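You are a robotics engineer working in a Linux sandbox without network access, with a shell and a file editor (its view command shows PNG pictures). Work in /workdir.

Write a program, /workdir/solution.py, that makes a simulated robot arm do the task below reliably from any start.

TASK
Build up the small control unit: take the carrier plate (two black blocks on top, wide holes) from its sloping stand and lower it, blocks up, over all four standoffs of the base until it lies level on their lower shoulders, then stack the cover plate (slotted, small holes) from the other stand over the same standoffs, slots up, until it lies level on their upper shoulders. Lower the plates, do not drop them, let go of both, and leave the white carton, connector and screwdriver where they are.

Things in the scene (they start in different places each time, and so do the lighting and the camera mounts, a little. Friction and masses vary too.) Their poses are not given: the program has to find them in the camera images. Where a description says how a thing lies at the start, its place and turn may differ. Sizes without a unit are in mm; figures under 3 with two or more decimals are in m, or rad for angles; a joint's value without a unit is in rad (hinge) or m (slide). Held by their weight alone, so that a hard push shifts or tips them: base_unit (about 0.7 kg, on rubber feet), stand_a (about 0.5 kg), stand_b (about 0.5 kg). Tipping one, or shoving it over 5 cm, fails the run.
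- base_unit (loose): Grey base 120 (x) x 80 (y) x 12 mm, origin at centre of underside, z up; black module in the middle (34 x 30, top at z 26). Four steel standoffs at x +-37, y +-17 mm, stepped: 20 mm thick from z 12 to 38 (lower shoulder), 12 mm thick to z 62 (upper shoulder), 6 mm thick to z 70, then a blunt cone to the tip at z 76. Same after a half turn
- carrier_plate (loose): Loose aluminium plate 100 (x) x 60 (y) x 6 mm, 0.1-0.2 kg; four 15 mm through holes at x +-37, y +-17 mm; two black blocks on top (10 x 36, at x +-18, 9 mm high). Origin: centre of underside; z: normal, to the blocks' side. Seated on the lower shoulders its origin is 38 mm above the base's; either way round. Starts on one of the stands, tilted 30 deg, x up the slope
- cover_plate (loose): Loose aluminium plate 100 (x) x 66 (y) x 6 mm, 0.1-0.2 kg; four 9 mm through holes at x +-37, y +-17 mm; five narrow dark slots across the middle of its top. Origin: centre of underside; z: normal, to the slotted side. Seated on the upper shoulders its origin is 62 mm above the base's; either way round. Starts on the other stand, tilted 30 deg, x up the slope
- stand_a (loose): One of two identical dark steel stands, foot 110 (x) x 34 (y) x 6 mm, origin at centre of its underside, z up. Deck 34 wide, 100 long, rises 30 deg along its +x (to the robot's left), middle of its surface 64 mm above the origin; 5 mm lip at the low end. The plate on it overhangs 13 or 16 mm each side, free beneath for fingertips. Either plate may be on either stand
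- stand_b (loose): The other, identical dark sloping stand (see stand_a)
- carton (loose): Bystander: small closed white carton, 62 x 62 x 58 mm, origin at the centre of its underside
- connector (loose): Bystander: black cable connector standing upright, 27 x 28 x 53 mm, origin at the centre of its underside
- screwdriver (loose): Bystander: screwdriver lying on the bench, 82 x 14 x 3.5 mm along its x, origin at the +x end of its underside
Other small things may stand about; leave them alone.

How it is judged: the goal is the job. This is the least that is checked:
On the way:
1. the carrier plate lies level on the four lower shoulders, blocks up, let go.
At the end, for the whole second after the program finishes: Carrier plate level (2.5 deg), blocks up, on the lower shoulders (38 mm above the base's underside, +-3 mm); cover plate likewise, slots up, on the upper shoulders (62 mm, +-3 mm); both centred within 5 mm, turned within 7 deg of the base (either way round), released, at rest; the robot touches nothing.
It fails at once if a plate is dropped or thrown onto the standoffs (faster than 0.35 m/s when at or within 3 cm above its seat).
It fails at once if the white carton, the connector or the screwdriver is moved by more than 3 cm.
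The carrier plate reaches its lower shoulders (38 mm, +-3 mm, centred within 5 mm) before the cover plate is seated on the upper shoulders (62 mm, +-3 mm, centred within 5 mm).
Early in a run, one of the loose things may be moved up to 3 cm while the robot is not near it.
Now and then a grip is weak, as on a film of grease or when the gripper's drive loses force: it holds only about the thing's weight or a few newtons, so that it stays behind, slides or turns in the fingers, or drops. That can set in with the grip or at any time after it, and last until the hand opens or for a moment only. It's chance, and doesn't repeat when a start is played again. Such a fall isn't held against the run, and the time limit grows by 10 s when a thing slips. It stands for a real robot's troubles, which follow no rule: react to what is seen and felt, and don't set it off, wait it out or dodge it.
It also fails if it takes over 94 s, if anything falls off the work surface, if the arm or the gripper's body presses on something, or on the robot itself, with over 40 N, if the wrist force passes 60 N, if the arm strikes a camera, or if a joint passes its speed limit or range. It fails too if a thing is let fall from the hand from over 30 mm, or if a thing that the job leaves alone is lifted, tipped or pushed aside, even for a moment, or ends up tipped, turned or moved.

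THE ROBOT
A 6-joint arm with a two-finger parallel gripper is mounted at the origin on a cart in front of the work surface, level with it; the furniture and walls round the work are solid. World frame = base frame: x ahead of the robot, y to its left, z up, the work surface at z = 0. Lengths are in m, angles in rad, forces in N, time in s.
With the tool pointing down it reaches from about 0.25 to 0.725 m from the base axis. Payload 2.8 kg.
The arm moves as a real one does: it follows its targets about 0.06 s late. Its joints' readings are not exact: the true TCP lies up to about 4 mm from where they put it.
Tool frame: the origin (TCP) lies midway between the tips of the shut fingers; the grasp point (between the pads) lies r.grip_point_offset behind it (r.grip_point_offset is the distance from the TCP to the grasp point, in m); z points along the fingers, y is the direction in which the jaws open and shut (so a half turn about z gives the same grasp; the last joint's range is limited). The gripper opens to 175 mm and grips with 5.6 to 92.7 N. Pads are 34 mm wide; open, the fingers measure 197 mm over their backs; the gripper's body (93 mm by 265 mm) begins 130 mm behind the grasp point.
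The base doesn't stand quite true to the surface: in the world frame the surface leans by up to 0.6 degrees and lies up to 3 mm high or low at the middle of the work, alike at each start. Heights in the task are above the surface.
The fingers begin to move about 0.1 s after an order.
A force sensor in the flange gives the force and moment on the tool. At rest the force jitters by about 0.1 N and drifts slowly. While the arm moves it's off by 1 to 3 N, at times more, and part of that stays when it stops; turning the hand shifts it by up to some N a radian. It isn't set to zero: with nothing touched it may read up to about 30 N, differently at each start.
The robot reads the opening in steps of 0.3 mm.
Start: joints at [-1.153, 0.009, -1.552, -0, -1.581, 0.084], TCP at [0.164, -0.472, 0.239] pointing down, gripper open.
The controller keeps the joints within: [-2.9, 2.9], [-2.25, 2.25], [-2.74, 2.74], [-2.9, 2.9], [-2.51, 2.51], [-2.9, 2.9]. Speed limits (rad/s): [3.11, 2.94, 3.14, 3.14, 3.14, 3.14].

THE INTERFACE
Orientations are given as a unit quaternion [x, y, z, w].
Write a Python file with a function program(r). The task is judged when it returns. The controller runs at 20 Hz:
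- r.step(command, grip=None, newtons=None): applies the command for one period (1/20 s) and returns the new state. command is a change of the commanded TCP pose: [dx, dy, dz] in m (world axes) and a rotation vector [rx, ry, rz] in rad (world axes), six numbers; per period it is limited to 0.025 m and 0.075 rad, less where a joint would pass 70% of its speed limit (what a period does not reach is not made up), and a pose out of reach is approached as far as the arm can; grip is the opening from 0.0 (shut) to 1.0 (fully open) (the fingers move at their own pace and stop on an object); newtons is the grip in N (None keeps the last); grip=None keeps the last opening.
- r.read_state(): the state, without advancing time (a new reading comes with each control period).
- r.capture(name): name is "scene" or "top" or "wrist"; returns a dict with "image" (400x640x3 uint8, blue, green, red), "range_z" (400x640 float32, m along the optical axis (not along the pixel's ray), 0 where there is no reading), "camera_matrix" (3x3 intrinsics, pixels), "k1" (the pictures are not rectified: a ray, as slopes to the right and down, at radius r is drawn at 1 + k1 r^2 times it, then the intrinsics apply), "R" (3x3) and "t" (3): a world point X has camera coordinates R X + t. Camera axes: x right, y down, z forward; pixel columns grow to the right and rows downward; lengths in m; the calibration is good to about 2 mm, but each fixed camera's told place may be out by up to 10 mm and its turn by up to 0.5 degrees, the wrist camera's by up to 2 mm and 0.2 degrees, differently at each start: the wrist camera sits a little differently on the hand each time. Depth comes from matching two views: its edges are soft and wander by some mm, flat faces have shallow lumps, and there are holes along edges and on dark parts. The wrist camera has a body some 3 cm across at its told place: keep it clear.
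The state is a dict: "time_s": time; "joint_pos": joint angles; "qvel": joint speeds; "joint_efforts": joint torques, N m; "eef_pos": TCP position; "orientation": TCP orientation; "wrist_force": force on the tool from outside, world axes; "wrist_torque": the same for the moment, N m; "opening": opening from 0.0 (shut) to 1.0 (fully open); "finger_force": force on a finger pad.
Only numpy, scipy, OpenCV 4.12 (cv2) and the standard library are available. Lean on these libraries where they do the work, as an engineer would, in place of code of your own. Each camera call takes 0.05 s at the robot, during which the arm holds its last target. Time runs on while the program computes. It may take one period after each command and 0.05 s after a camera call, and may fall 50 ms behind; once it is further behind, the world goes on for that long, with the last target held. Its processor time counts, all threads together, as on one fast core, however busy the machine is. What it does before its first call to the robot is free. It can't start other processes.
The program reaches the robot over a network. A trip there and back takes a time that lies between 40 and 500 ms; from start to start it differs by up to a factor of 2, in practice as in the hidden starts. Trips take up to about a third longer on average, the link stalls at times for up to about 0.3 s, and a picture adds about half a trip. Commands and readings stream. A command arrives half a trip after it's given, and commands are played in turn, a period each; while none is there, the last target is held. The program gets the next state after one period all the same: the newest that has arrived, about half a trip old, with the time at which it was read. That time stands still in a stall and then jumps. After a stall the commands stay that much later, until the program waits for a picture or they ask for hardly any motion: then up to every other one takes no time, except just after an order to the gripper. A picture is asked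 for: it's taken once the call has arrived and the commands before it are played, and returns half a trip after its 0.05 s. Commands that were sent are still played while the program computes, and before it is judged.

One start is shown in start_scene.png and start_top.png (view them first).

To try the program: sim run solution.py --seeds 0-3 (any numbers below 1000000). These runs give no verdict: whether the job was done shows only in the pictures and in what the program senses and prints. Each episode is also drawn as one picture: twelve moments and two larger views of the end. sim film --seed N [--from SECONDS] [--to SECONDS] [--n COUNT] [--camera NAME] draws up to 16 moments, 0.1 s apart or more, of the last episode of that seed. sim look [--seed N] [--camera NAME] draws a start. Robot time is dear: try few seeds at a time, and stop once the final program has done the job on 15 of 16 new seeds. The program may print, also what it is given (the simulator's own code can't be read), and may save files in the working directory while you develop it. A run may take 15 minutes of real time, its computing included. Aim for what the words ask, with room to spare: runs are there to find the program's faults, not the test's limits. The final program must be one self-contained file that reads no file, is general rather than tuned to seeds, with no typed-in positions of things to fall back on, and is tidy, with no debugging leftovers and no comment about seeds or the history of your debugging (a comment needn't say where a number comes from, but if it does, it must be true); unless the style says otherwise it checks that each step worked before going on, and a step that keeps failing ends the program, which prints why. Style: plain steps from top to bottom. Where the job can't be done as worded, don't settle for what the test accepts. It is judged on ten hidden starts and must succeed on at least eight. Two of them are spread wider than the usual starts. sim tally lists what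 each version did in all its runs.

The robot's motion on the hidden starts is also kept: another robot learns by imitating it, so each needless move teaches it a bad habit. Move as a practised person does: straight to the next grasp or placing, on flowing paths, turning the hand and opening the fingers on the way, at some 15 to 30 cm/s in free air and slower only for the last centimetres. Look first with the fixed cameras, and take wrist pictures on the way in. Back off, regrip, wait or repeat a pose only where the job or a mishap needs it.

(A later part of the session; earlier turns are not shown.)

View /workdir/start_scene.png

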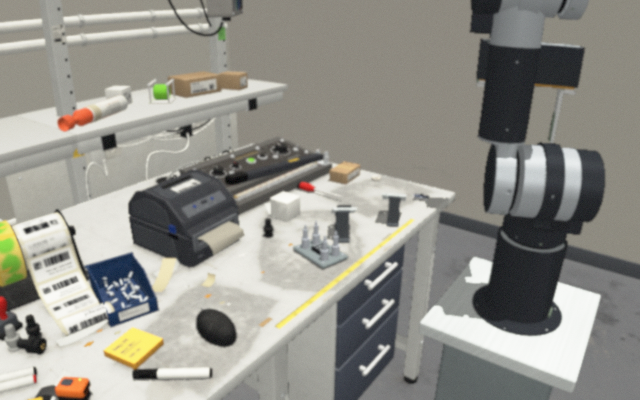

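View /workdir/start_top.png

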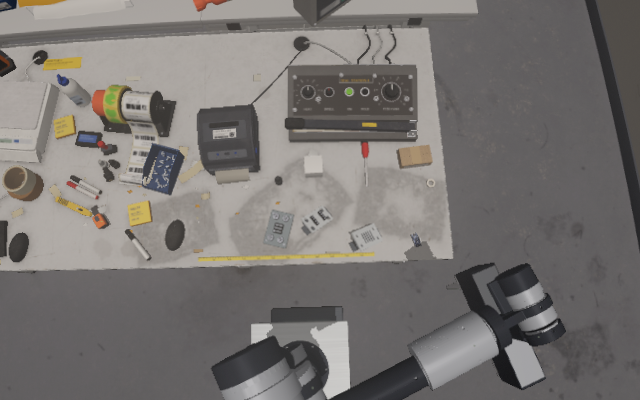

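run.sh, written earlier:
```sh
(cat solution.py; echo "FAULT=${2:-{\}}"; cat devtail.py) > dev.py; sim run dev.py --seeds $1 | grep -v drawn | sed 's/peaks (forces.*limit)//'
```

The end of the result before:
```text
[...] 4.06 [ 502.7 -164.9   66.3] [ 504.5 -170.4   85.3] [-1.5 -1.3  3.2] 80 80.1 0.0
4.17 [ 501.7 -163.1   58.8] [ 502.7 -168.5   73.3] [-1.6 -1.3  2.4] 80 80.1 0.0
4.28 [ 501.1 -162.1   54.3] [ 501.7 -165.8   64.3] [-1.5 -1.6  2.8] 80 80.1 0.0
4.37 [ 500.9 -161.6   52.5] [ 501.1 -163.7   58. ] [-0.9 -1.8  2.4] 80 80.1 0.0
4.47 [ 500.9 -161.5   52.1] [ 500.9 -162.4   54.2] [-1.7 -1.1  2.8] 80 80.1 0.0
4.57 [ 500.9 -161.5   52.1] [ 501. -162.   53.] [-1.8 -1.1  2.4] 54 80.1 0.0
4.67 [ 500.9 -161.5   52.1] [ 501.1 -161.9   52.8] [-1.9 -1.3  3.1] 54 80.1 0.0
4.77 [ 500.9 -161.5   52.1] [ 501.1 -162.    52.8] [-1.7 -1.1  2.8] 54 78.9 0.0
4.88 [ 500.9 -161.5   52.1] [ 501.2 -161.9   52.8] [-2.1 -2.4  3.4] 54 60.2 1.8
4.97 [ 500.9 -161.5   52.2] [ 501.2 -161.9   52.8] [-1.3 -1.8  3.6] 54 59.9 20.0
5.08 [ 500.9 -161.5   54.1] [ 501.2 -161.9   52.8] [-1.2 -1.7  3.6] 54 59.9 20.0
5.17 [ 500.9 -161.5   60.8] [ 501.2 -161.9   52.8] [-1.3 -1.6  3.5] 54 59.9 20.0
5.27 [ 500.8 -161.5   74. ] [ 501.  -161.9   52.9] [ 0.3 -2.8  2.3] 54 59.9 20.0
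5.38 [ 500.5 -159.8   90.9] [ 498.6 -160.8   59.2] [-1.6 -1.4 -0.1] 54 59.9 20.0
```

```bash
cd /workdir; sed -n 1,60p solution.py; echo ...; sed -n '/^def find_plate/,$p' solution.py; awk 'length>120' solution.py
```

```bash
cd /workdir; bash run.sh 20-27 | grep -v "pic [256] find_plate"
```

View /workdir/start_top.png

```text
"""Stack the carrier plate and then the cover plate over the standoffs of the base.

The top camera finds the parts roughly. The wrist camera measures a plate just before it is
grasped, and the held plate and the base together, in one picture, just before it is lowered.
Poses are 4x4 matrices; lengths are in m, angles in rad.
"""
from itertools import product

import cv2
import numpy as np
from numpy.linalg import inv, norm
from scipy import fft
from scipy.ndimage import convolve1d
from scipy.optimize import least_squares
from scipy.spatial.transform import Rotation

cv2.setNumThreads(1)

# The parts
HOLES = [(x, y) for x in (-0.037, 0.037) for y in (-0.017, 0.017)]
THICKNESS = 0.006
TIP_HEIGHT = 0.076
SLOPE = np.radians(30)
STEEPEST_PLATE = np.radians(55)

# The robot
PERIOD = 0.05
FULL_OPENING = 0.175
PAD_HALF_WIDTH = 0.017
FINGER_THICKNESS = 0.011
SHOULDER = np.array([0, 0, 0.289])
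WRIST_TO_TCP = 0.407
REACH = 0.24, 0.828     # shoulder to wrist, short of the elbow's folded and stretched ends

# The motions
FAST, NEAR, SLOW = 0.27, 0.11, 0.03
TURN_RATE = 1.15
GRIP_FORCE = 20         # light enough for a blocked plate to slide rather than load the wrist
SQUEEZE = 0.006         # the fingers are told to close this far past the plate's width, and no further
CLEAR_HEIGHT = 0.118    # of the fingertips, over stands and standoffs
LOOK_DISTANCE = 0.07    # from the pose of the wrist picture to the grasp
CARRY_HEIGHT = 0.125
BENCH_CLEARANCE = 0.005  # of the fingertips, closer than which they go by feel
MOST_LEAN = np.radians(42)
BLOCKED_FORCE = 8
TOUCH_FORCE = 2.5
ATTEMPTS = 4


class Failure(Exception):
    """The job cannot go on."""


class Mishap(Exception):
    """A plate is not where it should be, and has to be looked for near a place."""

    def __init__(self, what, place):
        super().__init__(what)
        self.place = place

...
def find_plate(picture, model, near, radius, least_score=0.45):
    """A plate's pose, however it lies face up within radius of a point, or None."""
    points = picture.cloud(near, radius + 0.06)
    points = points[apply(inv(picture.bench(near, 0.3)), points)[:, 2] > 0.003]
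    untried = (norm(points[:, :2] - near[:2], axis=1) < radius) & (points[:, 2] < near[2] + 0.1)
    while untried.any():
        # Grow a flat patch from the nearest point not yet tried.
        seed = points[untried][norm(points[untried] - near, axis=1).argmin()]
        distance = norm(points - seed, axis=1)
        patch = distance < 0.009
        untried &= ~patch
        for size in (0.02, 0.04, 0.08):
            if patch.sum() < 8:
                break
            frame = fit_plane(points[patch])
            patch = (abs(apply(inv(frame), points)[:, 2]) < 0.002) & (distance < size)
        area = patch.sum() * (3 * picture.project(seed)[1]) ** 2 / picture.focal.prod()
        if area < 0.0018:
            continue
        untried &= ~patch
        frame = fit_plane(points[patch]) @ shift(z=-THICKNESS)
        if tilt(frame) > STEEPEST_PLATE:
            continue
        (T, score), = search(picture, model, frame, np.radians(np.arange(0, 180, 4)), (0.04, 0.04), 0.002)
        T = refine(picture, model, T) if score > least_score else None
        if T is not None:
            return T
    return None


def is_seated(picture, model, plate, base):
    """Whether a plate lies level over the base at the height of its shoulders."""
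    lying = inv(picture.bench(plate[:3, 3], 0.3)) @ plate
    return (abs(lying[2, 3] - model.seat) < 0.002 and tilt(lying) < np.radians(2)
            and norm(plate[:2, 3] - base[:2, 3]) < 0.06)


def find_base(picture, model, guess):
    """The pose of the base that is to take the given plate, from a wrist picture, or None."""
    bench = picture.bench(guess[:3, 3])
    if model is CARRIER:
        yaws = heading(guess) + np.radians(np.arange(-30, 31, 3))
        (T, score), = search(picture, BASE, bench, yaws, (0.07, 0.07), 0.002)
        return refine(picture, BASE, T, level=True) if score > 0.45 else None
    # The seated carrier hides most of the base, but leads to the upper shoulders within its play.
    carrier = find_plate(picture, CARRIER, apply(bench, np.array([0, 0, CARRIER.seat + THICKNESS])), 0.06)
    if carrier is None or not is_seated(picture, CARRIER, carrier, guess):
        return None
    lying = inv(bench) @ carrier
    T = bench @ shift(*lying[:3, 3]) @ turn(z=heading(lying)) @ shift(z=-CARRIER.seat)
    closer = refine(picture, STACK, T, level=True, spread=2)
    return closer if closer is not None and norm(closer[:3, 3] - T[:3, 3]) < 0.002 else T


def survey(picture):
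    """Rough poses of the base, the carrier plate and the cover plate from the top camera."""
    def blotchiness(T):
        x, y = np.mgrid[-0.027:0.028:0.003, -0.012:0.013:0.003]
        pixels = picture.project(apply(T, np.dstack([x, y, np.full_like(x, THICKNESS)])))[0]
        profile = cv2.blur(sample(picture.colour, pixels, cv2.INTER_LINEAR).mean((1, 2)), (1, 3))
        return profile.std() / profile.mean()

    frame, extent = picture.bench(np.array([0.52, 0, 0]), 0.5), (0.23, 0.56)
    yaws = np.radians(np.arange(0, 180, 10))
    (base, score), = search(picture, BASE, frame, yaws, extent, 0.004, least_seen=1)
    stands = search(picture, SLOPING, frame, yaws, extent, 0.004, count=2, least_seen=1)
    if score < 0.4 or stands[1][1] < 0.58:
        raise Failure("the top camera does not show the base and both plates")
    cover, carrier = sorted((T @ shift(z=0.064) @ turn(y=-SLOPE) for T, _ in stands), key=blotchiness)
    return base, carrier, cover


# ---------------------------------------------------------------- motion

DOWN = turn(x=np.pi)


def path_coordinates(tool):
    """Position, lean and yaw; the yaw never wraps where the last joint cannot."""
    lean = upright(-tool[:3, 2])
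    azimuth = np.arctan2(tool[1, 3], tool[0, 3])
    yaw = azimuth + heading(turn(z=-azimuth) @ inv(lean) @ tool)
    return np.r_[tool[:3, 3], rotation_vector(lean)[:2], yaw]


def path_pose(row):
    return shift(*row[:3]) @ turn(*row[3:5]) @ turn(z=row[5]) @ DOWN


class Arm:
    """Streams smooth paths to the robot and keeps track of the commanded pose."""

    def __init__(self, robot):
        self.robot = robot
        view = Picture(robot.capture("wrist")).view
        self.state = robot.read_state()
        self.forces = [self.state["wrist_force"]]
        self.target = self.measured()
        self.mount = view @ self.target     # the tool in the wrist camera's frame

    def measured(self):
        return shift(*self.state["eef_pos"]) @ turn(*Rotation.from_quat(self.state["orientation"]).as_rotvec())

    def gap(self):
        return self.state["opening"] * FULL_OPENING

    def has_lost(self, span):
        """Whether the fingers have closed further than a plate of this width allows."""
        return self.gap() < span - 0.6 * SQUEEZE

    def force(self, readings=2):
        return np.median(self.forces[-readings:], axis=0)

    def step(self, T, gap=None):
        change = np.r_[T[:3, 3] - self.target[:3, 3], rotation_vector(T @ inv(self.target))]
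        self.state = self.robot.step(change, None if gap is None else gap / FULL_OPENING, GRIP_FORCE)
        self.forces.append(self.state["wrist_force"])
        self.target = T

    def move(self, *legs, gap=None, stop=lambda: False):
        """Follow (pose, speed) legs with rounded corners, setting the fingers after the first leg.

        Returns False if stop() cut the move short."""
        times, knots = [0.0], [path_coordinates(self.target)]
        for T, speed in legs:
            knots.append(path_coordinates(T))
            change = knots[-1] - knots[-2]
            times.append(times[-1] + max(norm(change[:3]) / speed, norm(change[3:]) / TURN_RATE, PERIOD))
        blend = 5
        clock = np.arange(1 - blend, np.ceil(times[-1] / PERIOD) + blend + 1) * PERIOD
        corners = np.transpose([np.interp(clock, times, values) for values in np.transpose(knots)])
        window = np.hanning(2 * blend + 3)
        path = convolve1d(corners, window / window.sum(), axis=0, mode="nearest")
        for i, row in enumerate(path):
            self.step(path_pose(row), gap if clock[i] >= times[1] else None)
            if stop():
                stride = row - path[max(i - 1, 0)]
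                if norm(stride[:3]) > NEAR * PERIOD:
                    for share in np.cumsum([0.8, 0.55, 0.3, 0.1]):
                        self.step(path_pose(row + share * stride))
                return False
        return True

    def feel_down(self, distance, speed, stop):
        """Creep down, slowly enough for the delay of the link, until stop(); False if it never comes."""
        for _ in range(round(distance / speed / PERIOD)):
            if stop():
                return True
            self.step(shift(z=-speed * PERIOD) @ self.target)
        return False

    def hold(self, until, gap=None, seconds=2.0):
        """Keep the pose until a condition holds; False if it does not in time."""
        for _ in range(round(seconds / PERIOD)):
            self.step(self.target, gap)
            if until():
                return True
        return False

    def look(self):
        """A wrist picture and the tool's pose as it was taken."""
        picture = Picture(self.robot.capture("wrist"))
        self.state = self.robot.read_state()
        self.forces.append(self.state["wrist_force"])
        return picture, picture.camera @ self.mount

    def way_up(self):
        """The leg that takes the fingers straight up clear of standoffs and stands."""
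        return shift(z=max(CLEAR_HEIGHT - self.target[2, 3], 0)) @ self.target, 0.2


def in_reach(tool):
    return REACH[0] < norm(apply(tool, np.array([0, 0, -WRIST_TO_TCP])) - SHOULDER) < REACH[1]


def backed_off(tool, distance=LOOK_DISTANCE, height=CLEAR_HEIGHT):
    """The tool drawn back along its fingers by at least a distance, and to at least a height."""
    return tool @ shift(z=-max(distance, (tool[2, 3] - height) / tool[2, 2]))


def grasp_pose(arm, plate, along=0.0):
    """The tool with its jaws across the frame's y axis, a given way along its x axis.

    The hand leans half as much as the plate does, or as near to that as the arm can reach; else None."""
    azimuth = np.arctan2(plate[1, 3], plate[0, 3])
    plate = facing(plate, turn(z=azimuth - np.radians(40))[:3, 0] - (0, 0, 0.8))    # camera downhill, wrist in range
    half_slope = np.arcsin(-plate[2, 0]) / 2
    for lean in half_slope + np.radians(sorted(range(-24, 25, 2), key=abs)):
        tool = plate @ shift(along, 0, THICKNESS / 2) @ turn(y=-lean) @ DOWN @ shift(z=arm.robot.grip_point_offset)
        if tilt(tool @ DOWN) < STEEPEST_PLATE and in_reach(tool) and in_reach(backed_off(tool)):
            return tool
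    return None


def choose_grasp(arm, picture, model, plate):
    """The first grasp with room for the fingers.

    Returns the tool's pose, the width held, the gap to come in with and whether to feel for the bench."""
    bench = picture.bench(plate[:3, 3], 0.3)
    points = picture.cloud(plate[:3, 3], 0.13, step=2)
    points = points[(apply(inv(bench), points)[:, 2] > 0.004) & (points[:, 2] < CLEAR_HEIGHT - 0.015)]
    length, width = 2 * np.array(model.half_size)
    sides = [(plate, width, along) for along in (0, 0.015, -0.015)] + [(plate @ turn(z=np.pi / 2), length, 0)]
    options = []
    for (frame, span, along), play in product(sides, (0.02, 0.012)):
        tool = grasp_pose(arm, frame, along)
        if tool is None:
            continue
        back = (span + play) / 2 + FINGER_THICKNESS
        tips = np.array([(x, y, 0) for x in (-PAD_HALF_WIDTH, PAD_HALF_WIDTH) for y in (-back, back)])
        too_low = max(BENCH_CLEARANCE - apply(inv(bench) @ tool, tips)[:, 2].min(), 0)
        x, y, z = apply(inv(shift(z=max(too_low - BENCH_CLEARANCE, 0)) @ tool), points).T
        in_the_way = within(x, y, PAD_HALF_WIDTH + 0.002, back + 0.002) & (abs(y) > span / 2 + 0.004) & (z < 0.001)
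        options.append((max(in_the_way.sum(), 3), shift(z=too_low) @ tool, span, span + play, too_low > 0.002))
    if not options:
        raise Failure(f"the {model.name} is out of reach")
    return min(options, key=lambda option: option[0])[1:]


def placing_pose(base, held, height):
    """The tool with the held plate level over the standoffs and the camera on the far side."""
    poses = [base @ turn(z=yaw) @ shift(z=height) @ inv(held) for yaw in (0, np.pi)]
    return max(poses, key=lambda tool: tool[:2, 0] @ base[:2, 3])


def clear_place(picture, near):
    """A point with bare bench all round it, close to the given one and within reach."""
    bench, cell, radius = picture.bench(near, 0.3), 0.008, 0.28
    x, y, z = apply(inv(bench), picture.cloud(near, radius, step=2)).T
    bins = [np.arange(-radius, radius, cell)] * 2
    bare, all_points = (np.histogram2d(x, y, bins, weights=w)[0] for w in (1.0 * (abs(z) < 0.003), None))
    room = cv2.distanceTransform(np.uint8(bare > 0.6 * all_points), cv2.DIST_L2, 3) * cell
    places = apply(bench, np.dstack([*(np.indices(room.shape) + 0.5) * cell - radius, 0 * room]))
    merit = np.minimum(room, 0.08) - 0.05 * norm(places - near, axis=2)
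    merit[abs(norm(places, axis=2) - 0.52) > 0.17] = -1
    return places.reshape(-1, 3)[merit.argmax()]


# ---------------------------------------------------------------- the steps

def look_at_plate(arm, model, guess):
    """Bring the open hand before a plate and measure it."""
    tool = grasp_pose(arm, guess)
    if tool is None:
        raise Failure(f"the {model.name} is out of reach")
    arm.move(arm.way_up(), (backed_off(tool), FAST), gap=2 * model.half_size[1] + 0.035)
    picture, _ = arm.look()
    plate = find_plate(picture, model, guess[:3, 3], 0.08)
    if plate is None:
        raise Mishap("is not where it was seen", guess[:3, 3])
    return picture, plate


def look_around(arm, model, place):
    """Find a plate that has gone astray, from above the place and then from either side of it."""
    for aside in (0, 0.09, -0.09):
        above = shift(place[0], place[1] + aside, 0.18) @ turn(z=path_coordinates(arm.target)[5]) @ DOWN
        arm.move(arm.way_up(), (above, FAST), gap=0.12)
        picture, _ = arm.look()
        plate = find_plate(picture, model, np.r_[place[:2], 0.03], 0.2, least_score=0.6)
        if plate is not None:
            return picture, plate
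    raise Failure(f"the {model.name} is not to be found lying face up")


def grasp(arm, picture, model, plate):
    """Close the fingers on a plate; returns its pose in the tool frame and the width held."""
    tool, span, gap, on_bench = choose_grasp(arm, picture, model, plate)
    free = arm.force()
    arm.step(arm.target, gap)
    if not arm.move((backed_off(tool, 0.045, CLEAR_HEIGHT - 0.012), 0.15),
                    (tool @ shift(z=-0.008), NEAR), (tool, 2 * SLOW),
                    stop=lambda: norm(arm.force() - free) > 1.5 * BLOCKED_FORCE):
        raise Mishap("could not be reached by the fingers", plate[:3, 3])
    if on_bench:
        free = arm.force(8)
        if arm.feel_down(2 * BENCH_CLEARANCE, 0.002, lambda: arm.force()[2] - free[2] > 1.5 * TOUCH_FORCE):
            arm.step(shift(z=arm.measured()[2, 3] - arm.target[2, 3]) @ arm.target)
    arm.hold(lambda: arm.gap() < span + 0.0015, gap=span - SQUEEZE)
    arm.hold(lambda: arm.state["finger_force"] > 0.5 * GRIP_FORCE, seconds=0.2)
    if abs(arm.gap() - span) > 0.003:
        arm.hold(lambda: arm.gap() > gap - 0.003, gap)
        raise Mishap("was not caught between the fingers", plate[:3, 3])
    arm.target = shift(*arm.state["eef_pos"] - arm.target[:3, 3]) @ arm.target     # cancels the arm's steady offset
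    return inv(arm.target) @ plate, span


def set_down(arm, picture):
    """Lay a badly held plate on bare bench, which turns it level, and let go; returns the place."""
    place = clear_place(picture, arm.target[:3, 3] * (1, 1, 0))
    tool = shift(*place) @ turn(z=path_coordinates(arm.target)[5]) @ DOWN
    free = arm.force()
    arm.move((shift(z=CARRY_HEIGHT + 0.02) @ tool, FAST), (shift(z=0.06) @ tool, NEAR),
             (shift(z=BENCH_CLEARANCE) @ tool, SLOW), stop=lambda: norm(arm.force() - free) > 3 * BLOCKED_FORCE)
    gap = arm.gap() + 0.02
    arm.hold(lambda: arm.gap() > gap - 0.005, gap)
    return place


def check_grip(arm, span):
    if arm.has_lost(span):
        raise Mishap("slipped from the fingers", arm.state["eef_pos"])


def can_place(model, held, base):
    """Whether the plate sits well enough in the fingers to be put on its shoulders."""
    return (tilt(held @ DOWN) < MOST_LEAN and norm(held[:3, 3]) < 0.04
            and all(in_reach(placing_pose(base, held, height)) for height in (model.seat, CARRY_HEIGHT)))


def carry(arm, model, held, span, base):
    """Carry the plate to just short of the base, and measure both from there."""
    over = placing_pose(base, held, CARRY_HEIGHT)
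    hand = turn(z=heading(over))[:3, :3]
    near_side = 1 if (arm.target[:3, 3] - base[:3, 3]) @ hand[:, 1] > 0.02 else -1
    back, aside = (0.04, 0.112) if span == 2 * model.half_size[1] else (0.09, 0.07)
    for short in ((-back, near_side * aside, 0), (-0.13, 0, 0), (-back, -near_side * aside, 0)):
        arm.move(arm.way_up(), (shift(*hand @ short) @ over, FAST), stop=lambda: arm.has_lost(span))
        check_grip(arm, span)
        picture, tool = arm.look()
        expected = tool @ held
        plate = find_plate(picture, model, expected[:3, 3], 0.04)
        held = None if plate is None else inv(tool) @ facing(plate, expected[:3, 0])
        if held is None or not can_place(model, held, base):
            arm.hold(lambda: arm.has_lost(span), seconds=0.4)
            check_grip(arm, span)
            raise Mishap("sits badly in the fingers", set_down(arm, picture))
        found = find_base(picture, model, base)
        if found is not None:
            return held, found
    raise Failure(f"the place for the {model.name} cannot be made out")


def lies_seated(arm, model, held, base):
    """Whether a wrist picture shows the plate between the fingers lying on its shoulders."""
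    picture, tool = arm.look()
    plate = find_plate(picture, model, (tool @ held)[:3, 3], 0.04)
    return plate is not None and is_seated(picture, model, plate, base)


def lower(arm, model, held, span, base):
    """Lower the plate over the standoffs until the shoulders bear it; False if it catches before."""
    def above_seat():
        return (inv(base) @ arm.measured() @ held)[2, 3] - model.seat

    def blocked():
        return above_seat() < TIP_HEIGHT + 0.004 - model.seat and norm(arm.force() - free) > BLOCKED_FORCE

    def landed():
        return above_seat() < 0.002 and arm.force()[2] - unloaded > TOUCH_FORCE

    free = arm.force()
    arrived = arm.move((placing_pose(base, held, 0.105), 0.2), (placing_pose(base, held, TIP_HEIGHT + 0.006), 0.07),
                       (placing_pose(base, held, model.seat), SLOW), stop=lambda: arm.has_lost(span) or blocked())
    unloaded = arm.force(12)[2]
    if arrived:
        arm.feel_down(0.0018, 0.0012, lambda: arm.has_lost(span) or blocked() or landed())
    check_grip(arm, span)
    # A weak grip passes on no force, so a landing that is not felt has to be seen.
    return landed() or (not blocked() and lies_seated(arm, model, held, base))


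def let_go(arm, model, held, span, base):
    """Open the fingers and check that the plate lies on its shoulders."""
    if not arm.hold(lambda: arm.gap() > span + 0.004, gap=span + 0.02):
        raise Failure("the fingers do not open")
    if not lies_seated(arm, model, held, base):
        raise Mishap("does not lie on its shoulders", base[:3, 3])


def place(arm, model, held, span, base):
    """Bring the held plate to its shoulders and let go; returns the base's pose as measured."""
    for _ in range(ATTEMPTS):
        held, base = carry(arm, model, held, span, base)
        if lower(arm, model, held, span, base):
            let_go(arm, model, held, span, base)
            return base
        print(f"The {model.name} caught on the standoffs.")
    arm.move(arm.way_up())
    raise Failure(f"the {model.name} keeps catching on the standoffs")


def fit_plate(arm, model, guess, base):
    """Take one plate from where it is to its shoulders; returns the base's pose as last measured."""
    for attempt in range(ATTEMPTS):
        try:
            picture, plate = look_at_plate(arm, model, guess)
            if model is CARRIER and attempt == 0:
                # The top camera is out by much the same for the base as for this plate.
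                base = shift(*np.clip(plate[:3, 3] - guess[:3, 3], -0.02, 0.02)) @ base
            held, span = grasp(arm, picture, model, plate)
            return place(arm, model, held, span, base)
        except Mishap as mishap:
            print(f"The {model.name} {mishap}.")
            picture, guess = look_around(arm, model, mishap.place)
            if is_seated(picture, model, guess, base):
                return base
    raise Failure(f"the {model.name} was not seated in {ATTEMPTS} attempts")


def program(r):
    try:
        base, carrier, cover = survey(Picture(r.capture("top")))
        arm = Arm(r)
        base = fit_plate(arm, CARRIER, carrier, base)
        fit_plate(arm, COVER, cover, base)
        arm.move(arm.way_up())
        print("Both plates are seated.")
    except Failure as failure:
        print(f"Stopped: {failure}.")
```

```text
seed 20: ran (29.8 s, 1.17 s of it while the program computed)
  : {'wrist_N': 5.35, 'joint_speed': 0.38}
  printed:
      7.5 pic 3 find_plate carrier plate [407.84, 74.78, 129.43, -0.15, 1.23, 0.12]
      7.5 pic 3 find_base carrier plate [445.32, 164.3, 4.15, 0.3, 0.39, 0.82]
      11.2 pic 4 find_plate carrier plate [445.71, 164.41, 41.82, 0.54, 0.44, 0.81]
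    The cover plate slipped from the fingers.
      19.4 pic 7 find_plate cover plate [442.98, -263.05, 68.68, 0.07, -29.91, 85.13]
      23.9 pic 8 find_plate cover plate [407.66, 52.46, 131.12, 0.07, 0.46, 0.85]
      23.9 pic 8 find_plate carrier plate [445.93, 164.64, 42.17, 0.55, -0.07, 0.87]
      23.9 pic 8 find_base cover plate [445.39, 164.4, 4.16, 0.27, 0.38, 0.79]
      27.4 pic 9 find_plate cover plate [445.97, 164.31, 65.89, 0.46, 0.35, 0.75]
    Both plates are seated.
    tag 50477
seed 21: ran (24.02 s, 1.02 s of it while the program computed)
  : {'wrist_N': 4.84, 'joint_speed': 0.32}
  printed:
      7.7 pic 3 find_plate carrier plate [447.2, 54.62, 132.01, -0.13, 0.13, 160.07]
      7.7 pic 3 find_base carrier plate [538.69, 120.0, 4.34, -0.05, -0.27, 158.43]
      11.9 pic 4 find_plate carrier plate [539.02, 120.09, 41.91, -0.1, -0.69, 158.36]
      18.1 pic 6 find_base cover plate [539.06, 119.69, 4.42, -0.02, -0.27, 158.09]
      21.6 pic 7 find_plate cover plate [539.51, 119.94, 66.0, 0.24, -0.49, 157.99]
    Both plates are seated.
    tag 96730
seed 22: ran (26.62 s, 1.08 s of it while the program computed)
  : {'wrist_N': 6.13, 'joint_speed': 0.25}
  printed:
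      8.2 pic 3 find_plate carrier plate [533.29, 119.54, 128.73, 0.06, 0.48, 10.07]
      8.2 pic 3 find_base carrier plate [572.79, 227.64, 2.59, 0.23, 0.06, 7.46]
      12.7 pic 4 find_plate carrier plate [573.05, 227.63, 40.04, 0.62, 0.66, 7.37]
      20.7 pic 6 find_base cover plate [572.82, 227.93, 2.31, 0.25, 0.02, 7.44]
      24.2 pic 7 find_plate cover plate [573.36, 227.99, 64.14, 0.16, 0.15, 7.47]
    Both plates are seated.
    tag 82843
seed 23: ran (22.96 s, 1.02 s of it while the program computed)
  : {'wrist_N': 5.92, 'joint_speed': 0.28}
  printed:
      7.3 pic 3 find_plate carrier plate [479.05, 152.21, 129.24, -0.46, 0.04, 160.0]
      7.3 pic 3 find_base carrier plate [561.43, 219.52, 3.08, -0.21, -0.34, 159.55]
      10.9 pic 4 find_plate carrier plate [561.95, 219.43, 41.52, 0.07, -0.17, 159.49]
      17.5 pic 6 find_base cover plate [561.57, 219.68, 3.3, -0.17, -0.41, 159.58]
      20.6 pic 7 find_plate cover plate [562.0, 219.52, 65.48, -0.34, -0.4, 159.65]
    Both plates are seated.
    tag 76739
seed 24: ran (24.43 s, 0.92 s of it while the program computed)
  : {'wrist_N': 6.72, 'joint_speed': 0.26}
  printed:
      7.2 pic 3 find_plate carrier plate [500.31, 81.79, 128.28, -0.44, 0.9, -0.11]
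      7.2 pic 3 find_base carrier plate [537.98, 168.27, 2.95, 0.28, 0.22, 0.17]
      11.5 pic 4 find_plate carrier plate [538.1, 168.44, 40.83, 0.71, -0.02, 0.09]
      18.4 pic 6 find_base cover plate [538.17, 168.47, 2.91, 0.28, 0.21, 0.01]
      22.0 pic 7 find_plate cover plate [538.72, 168.57, 64.55, 0.3, 0.32, -0.12]
    Both plates are seated.
    tag 7529
seed 25: ran (23.66 s, 0.9 s of it while the program computed)
  : {'wrist_N': 4.27, 'joint_speed': 0.32}
  printed:
      6.7 pic 3 find_plate carrier plate [489.15, 11.35, 129.1, -0.18, -0.71, 170.2]
      6.7 pic 3 find_base carrier plate [567.12, 97.06, 4.51, -0.26, -0.17, 172.82]
      11.5 pic 4 find_plate carrier plate [567.36, 97.05, 41.4, -0.45, -0.52, 172.82]
      17.1 pic 6 find_base cover plate [567.28, 97.05, 4.41, -0.25, -0.17, 172.9]
      21.2 pic 7 find_plate cover plate [567.4, 96.79, 65.42, -0.12, -0.26, 172.96]
    Both plates are seated.
    tag 61763
seed 26: ran (26.43 s, 1.23 s of it while the program computed)
  : {'wrist_N': 5.99, 'joint_speed': 0.33}
  printed:
      7.8 pic 3 find_plate carrier plate [410.88, -35.15, 133.1, 0.27, 0.63, 9.88]
      7.8 pic 3 find_base carrier plate [451.85, 90.19, 4.8, 0.29, 0.3, 10.35]
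      12.7 pic 4 find_plate carrier plate [452.14, 90.31, 41.84, 0.49, 0.78, 10.3]
      20.3 pic 6 find_base cover plate [451.78, 90.2, 4.69, 0.29, 0.31, 10.47]
      24.0 pic 7 find_plate cover plate [452.52, 90.27, 65.89, 0.16, 0.47, 10.44]
    Both plates are seated.
    tag 3033
seed 27: ran (23.49 s, 1.03 s of it while the program computed)
  : {'wrist_N': 6.93, 'joint_speed': 0.37}
  printed:
      7.1 pic 3 find_plate carrier plate [384.86, 109.89, 124.65, 1.18, -0.58, 170.09]
      7.1 pic 3 find_base carrier plate [463.53, 184.26, 2.36, -0.11, -0.27, 170.63]
      11.0 pic 4 find_plate carrier plate [463.83, 184.68, 40.31, -0.3, -0.14, 170.68]
      17.8 pic 6 find_base cover plate [464.0, 184.28, 2.36, -0.09, -0.23, 170.43]
      21.1 pic 7 find_plate cover plate [464.38, 184.33, 64.35, 0.08, -0.23, 170.41]
    Both plates are seated.
    tag 98769
8 run
```

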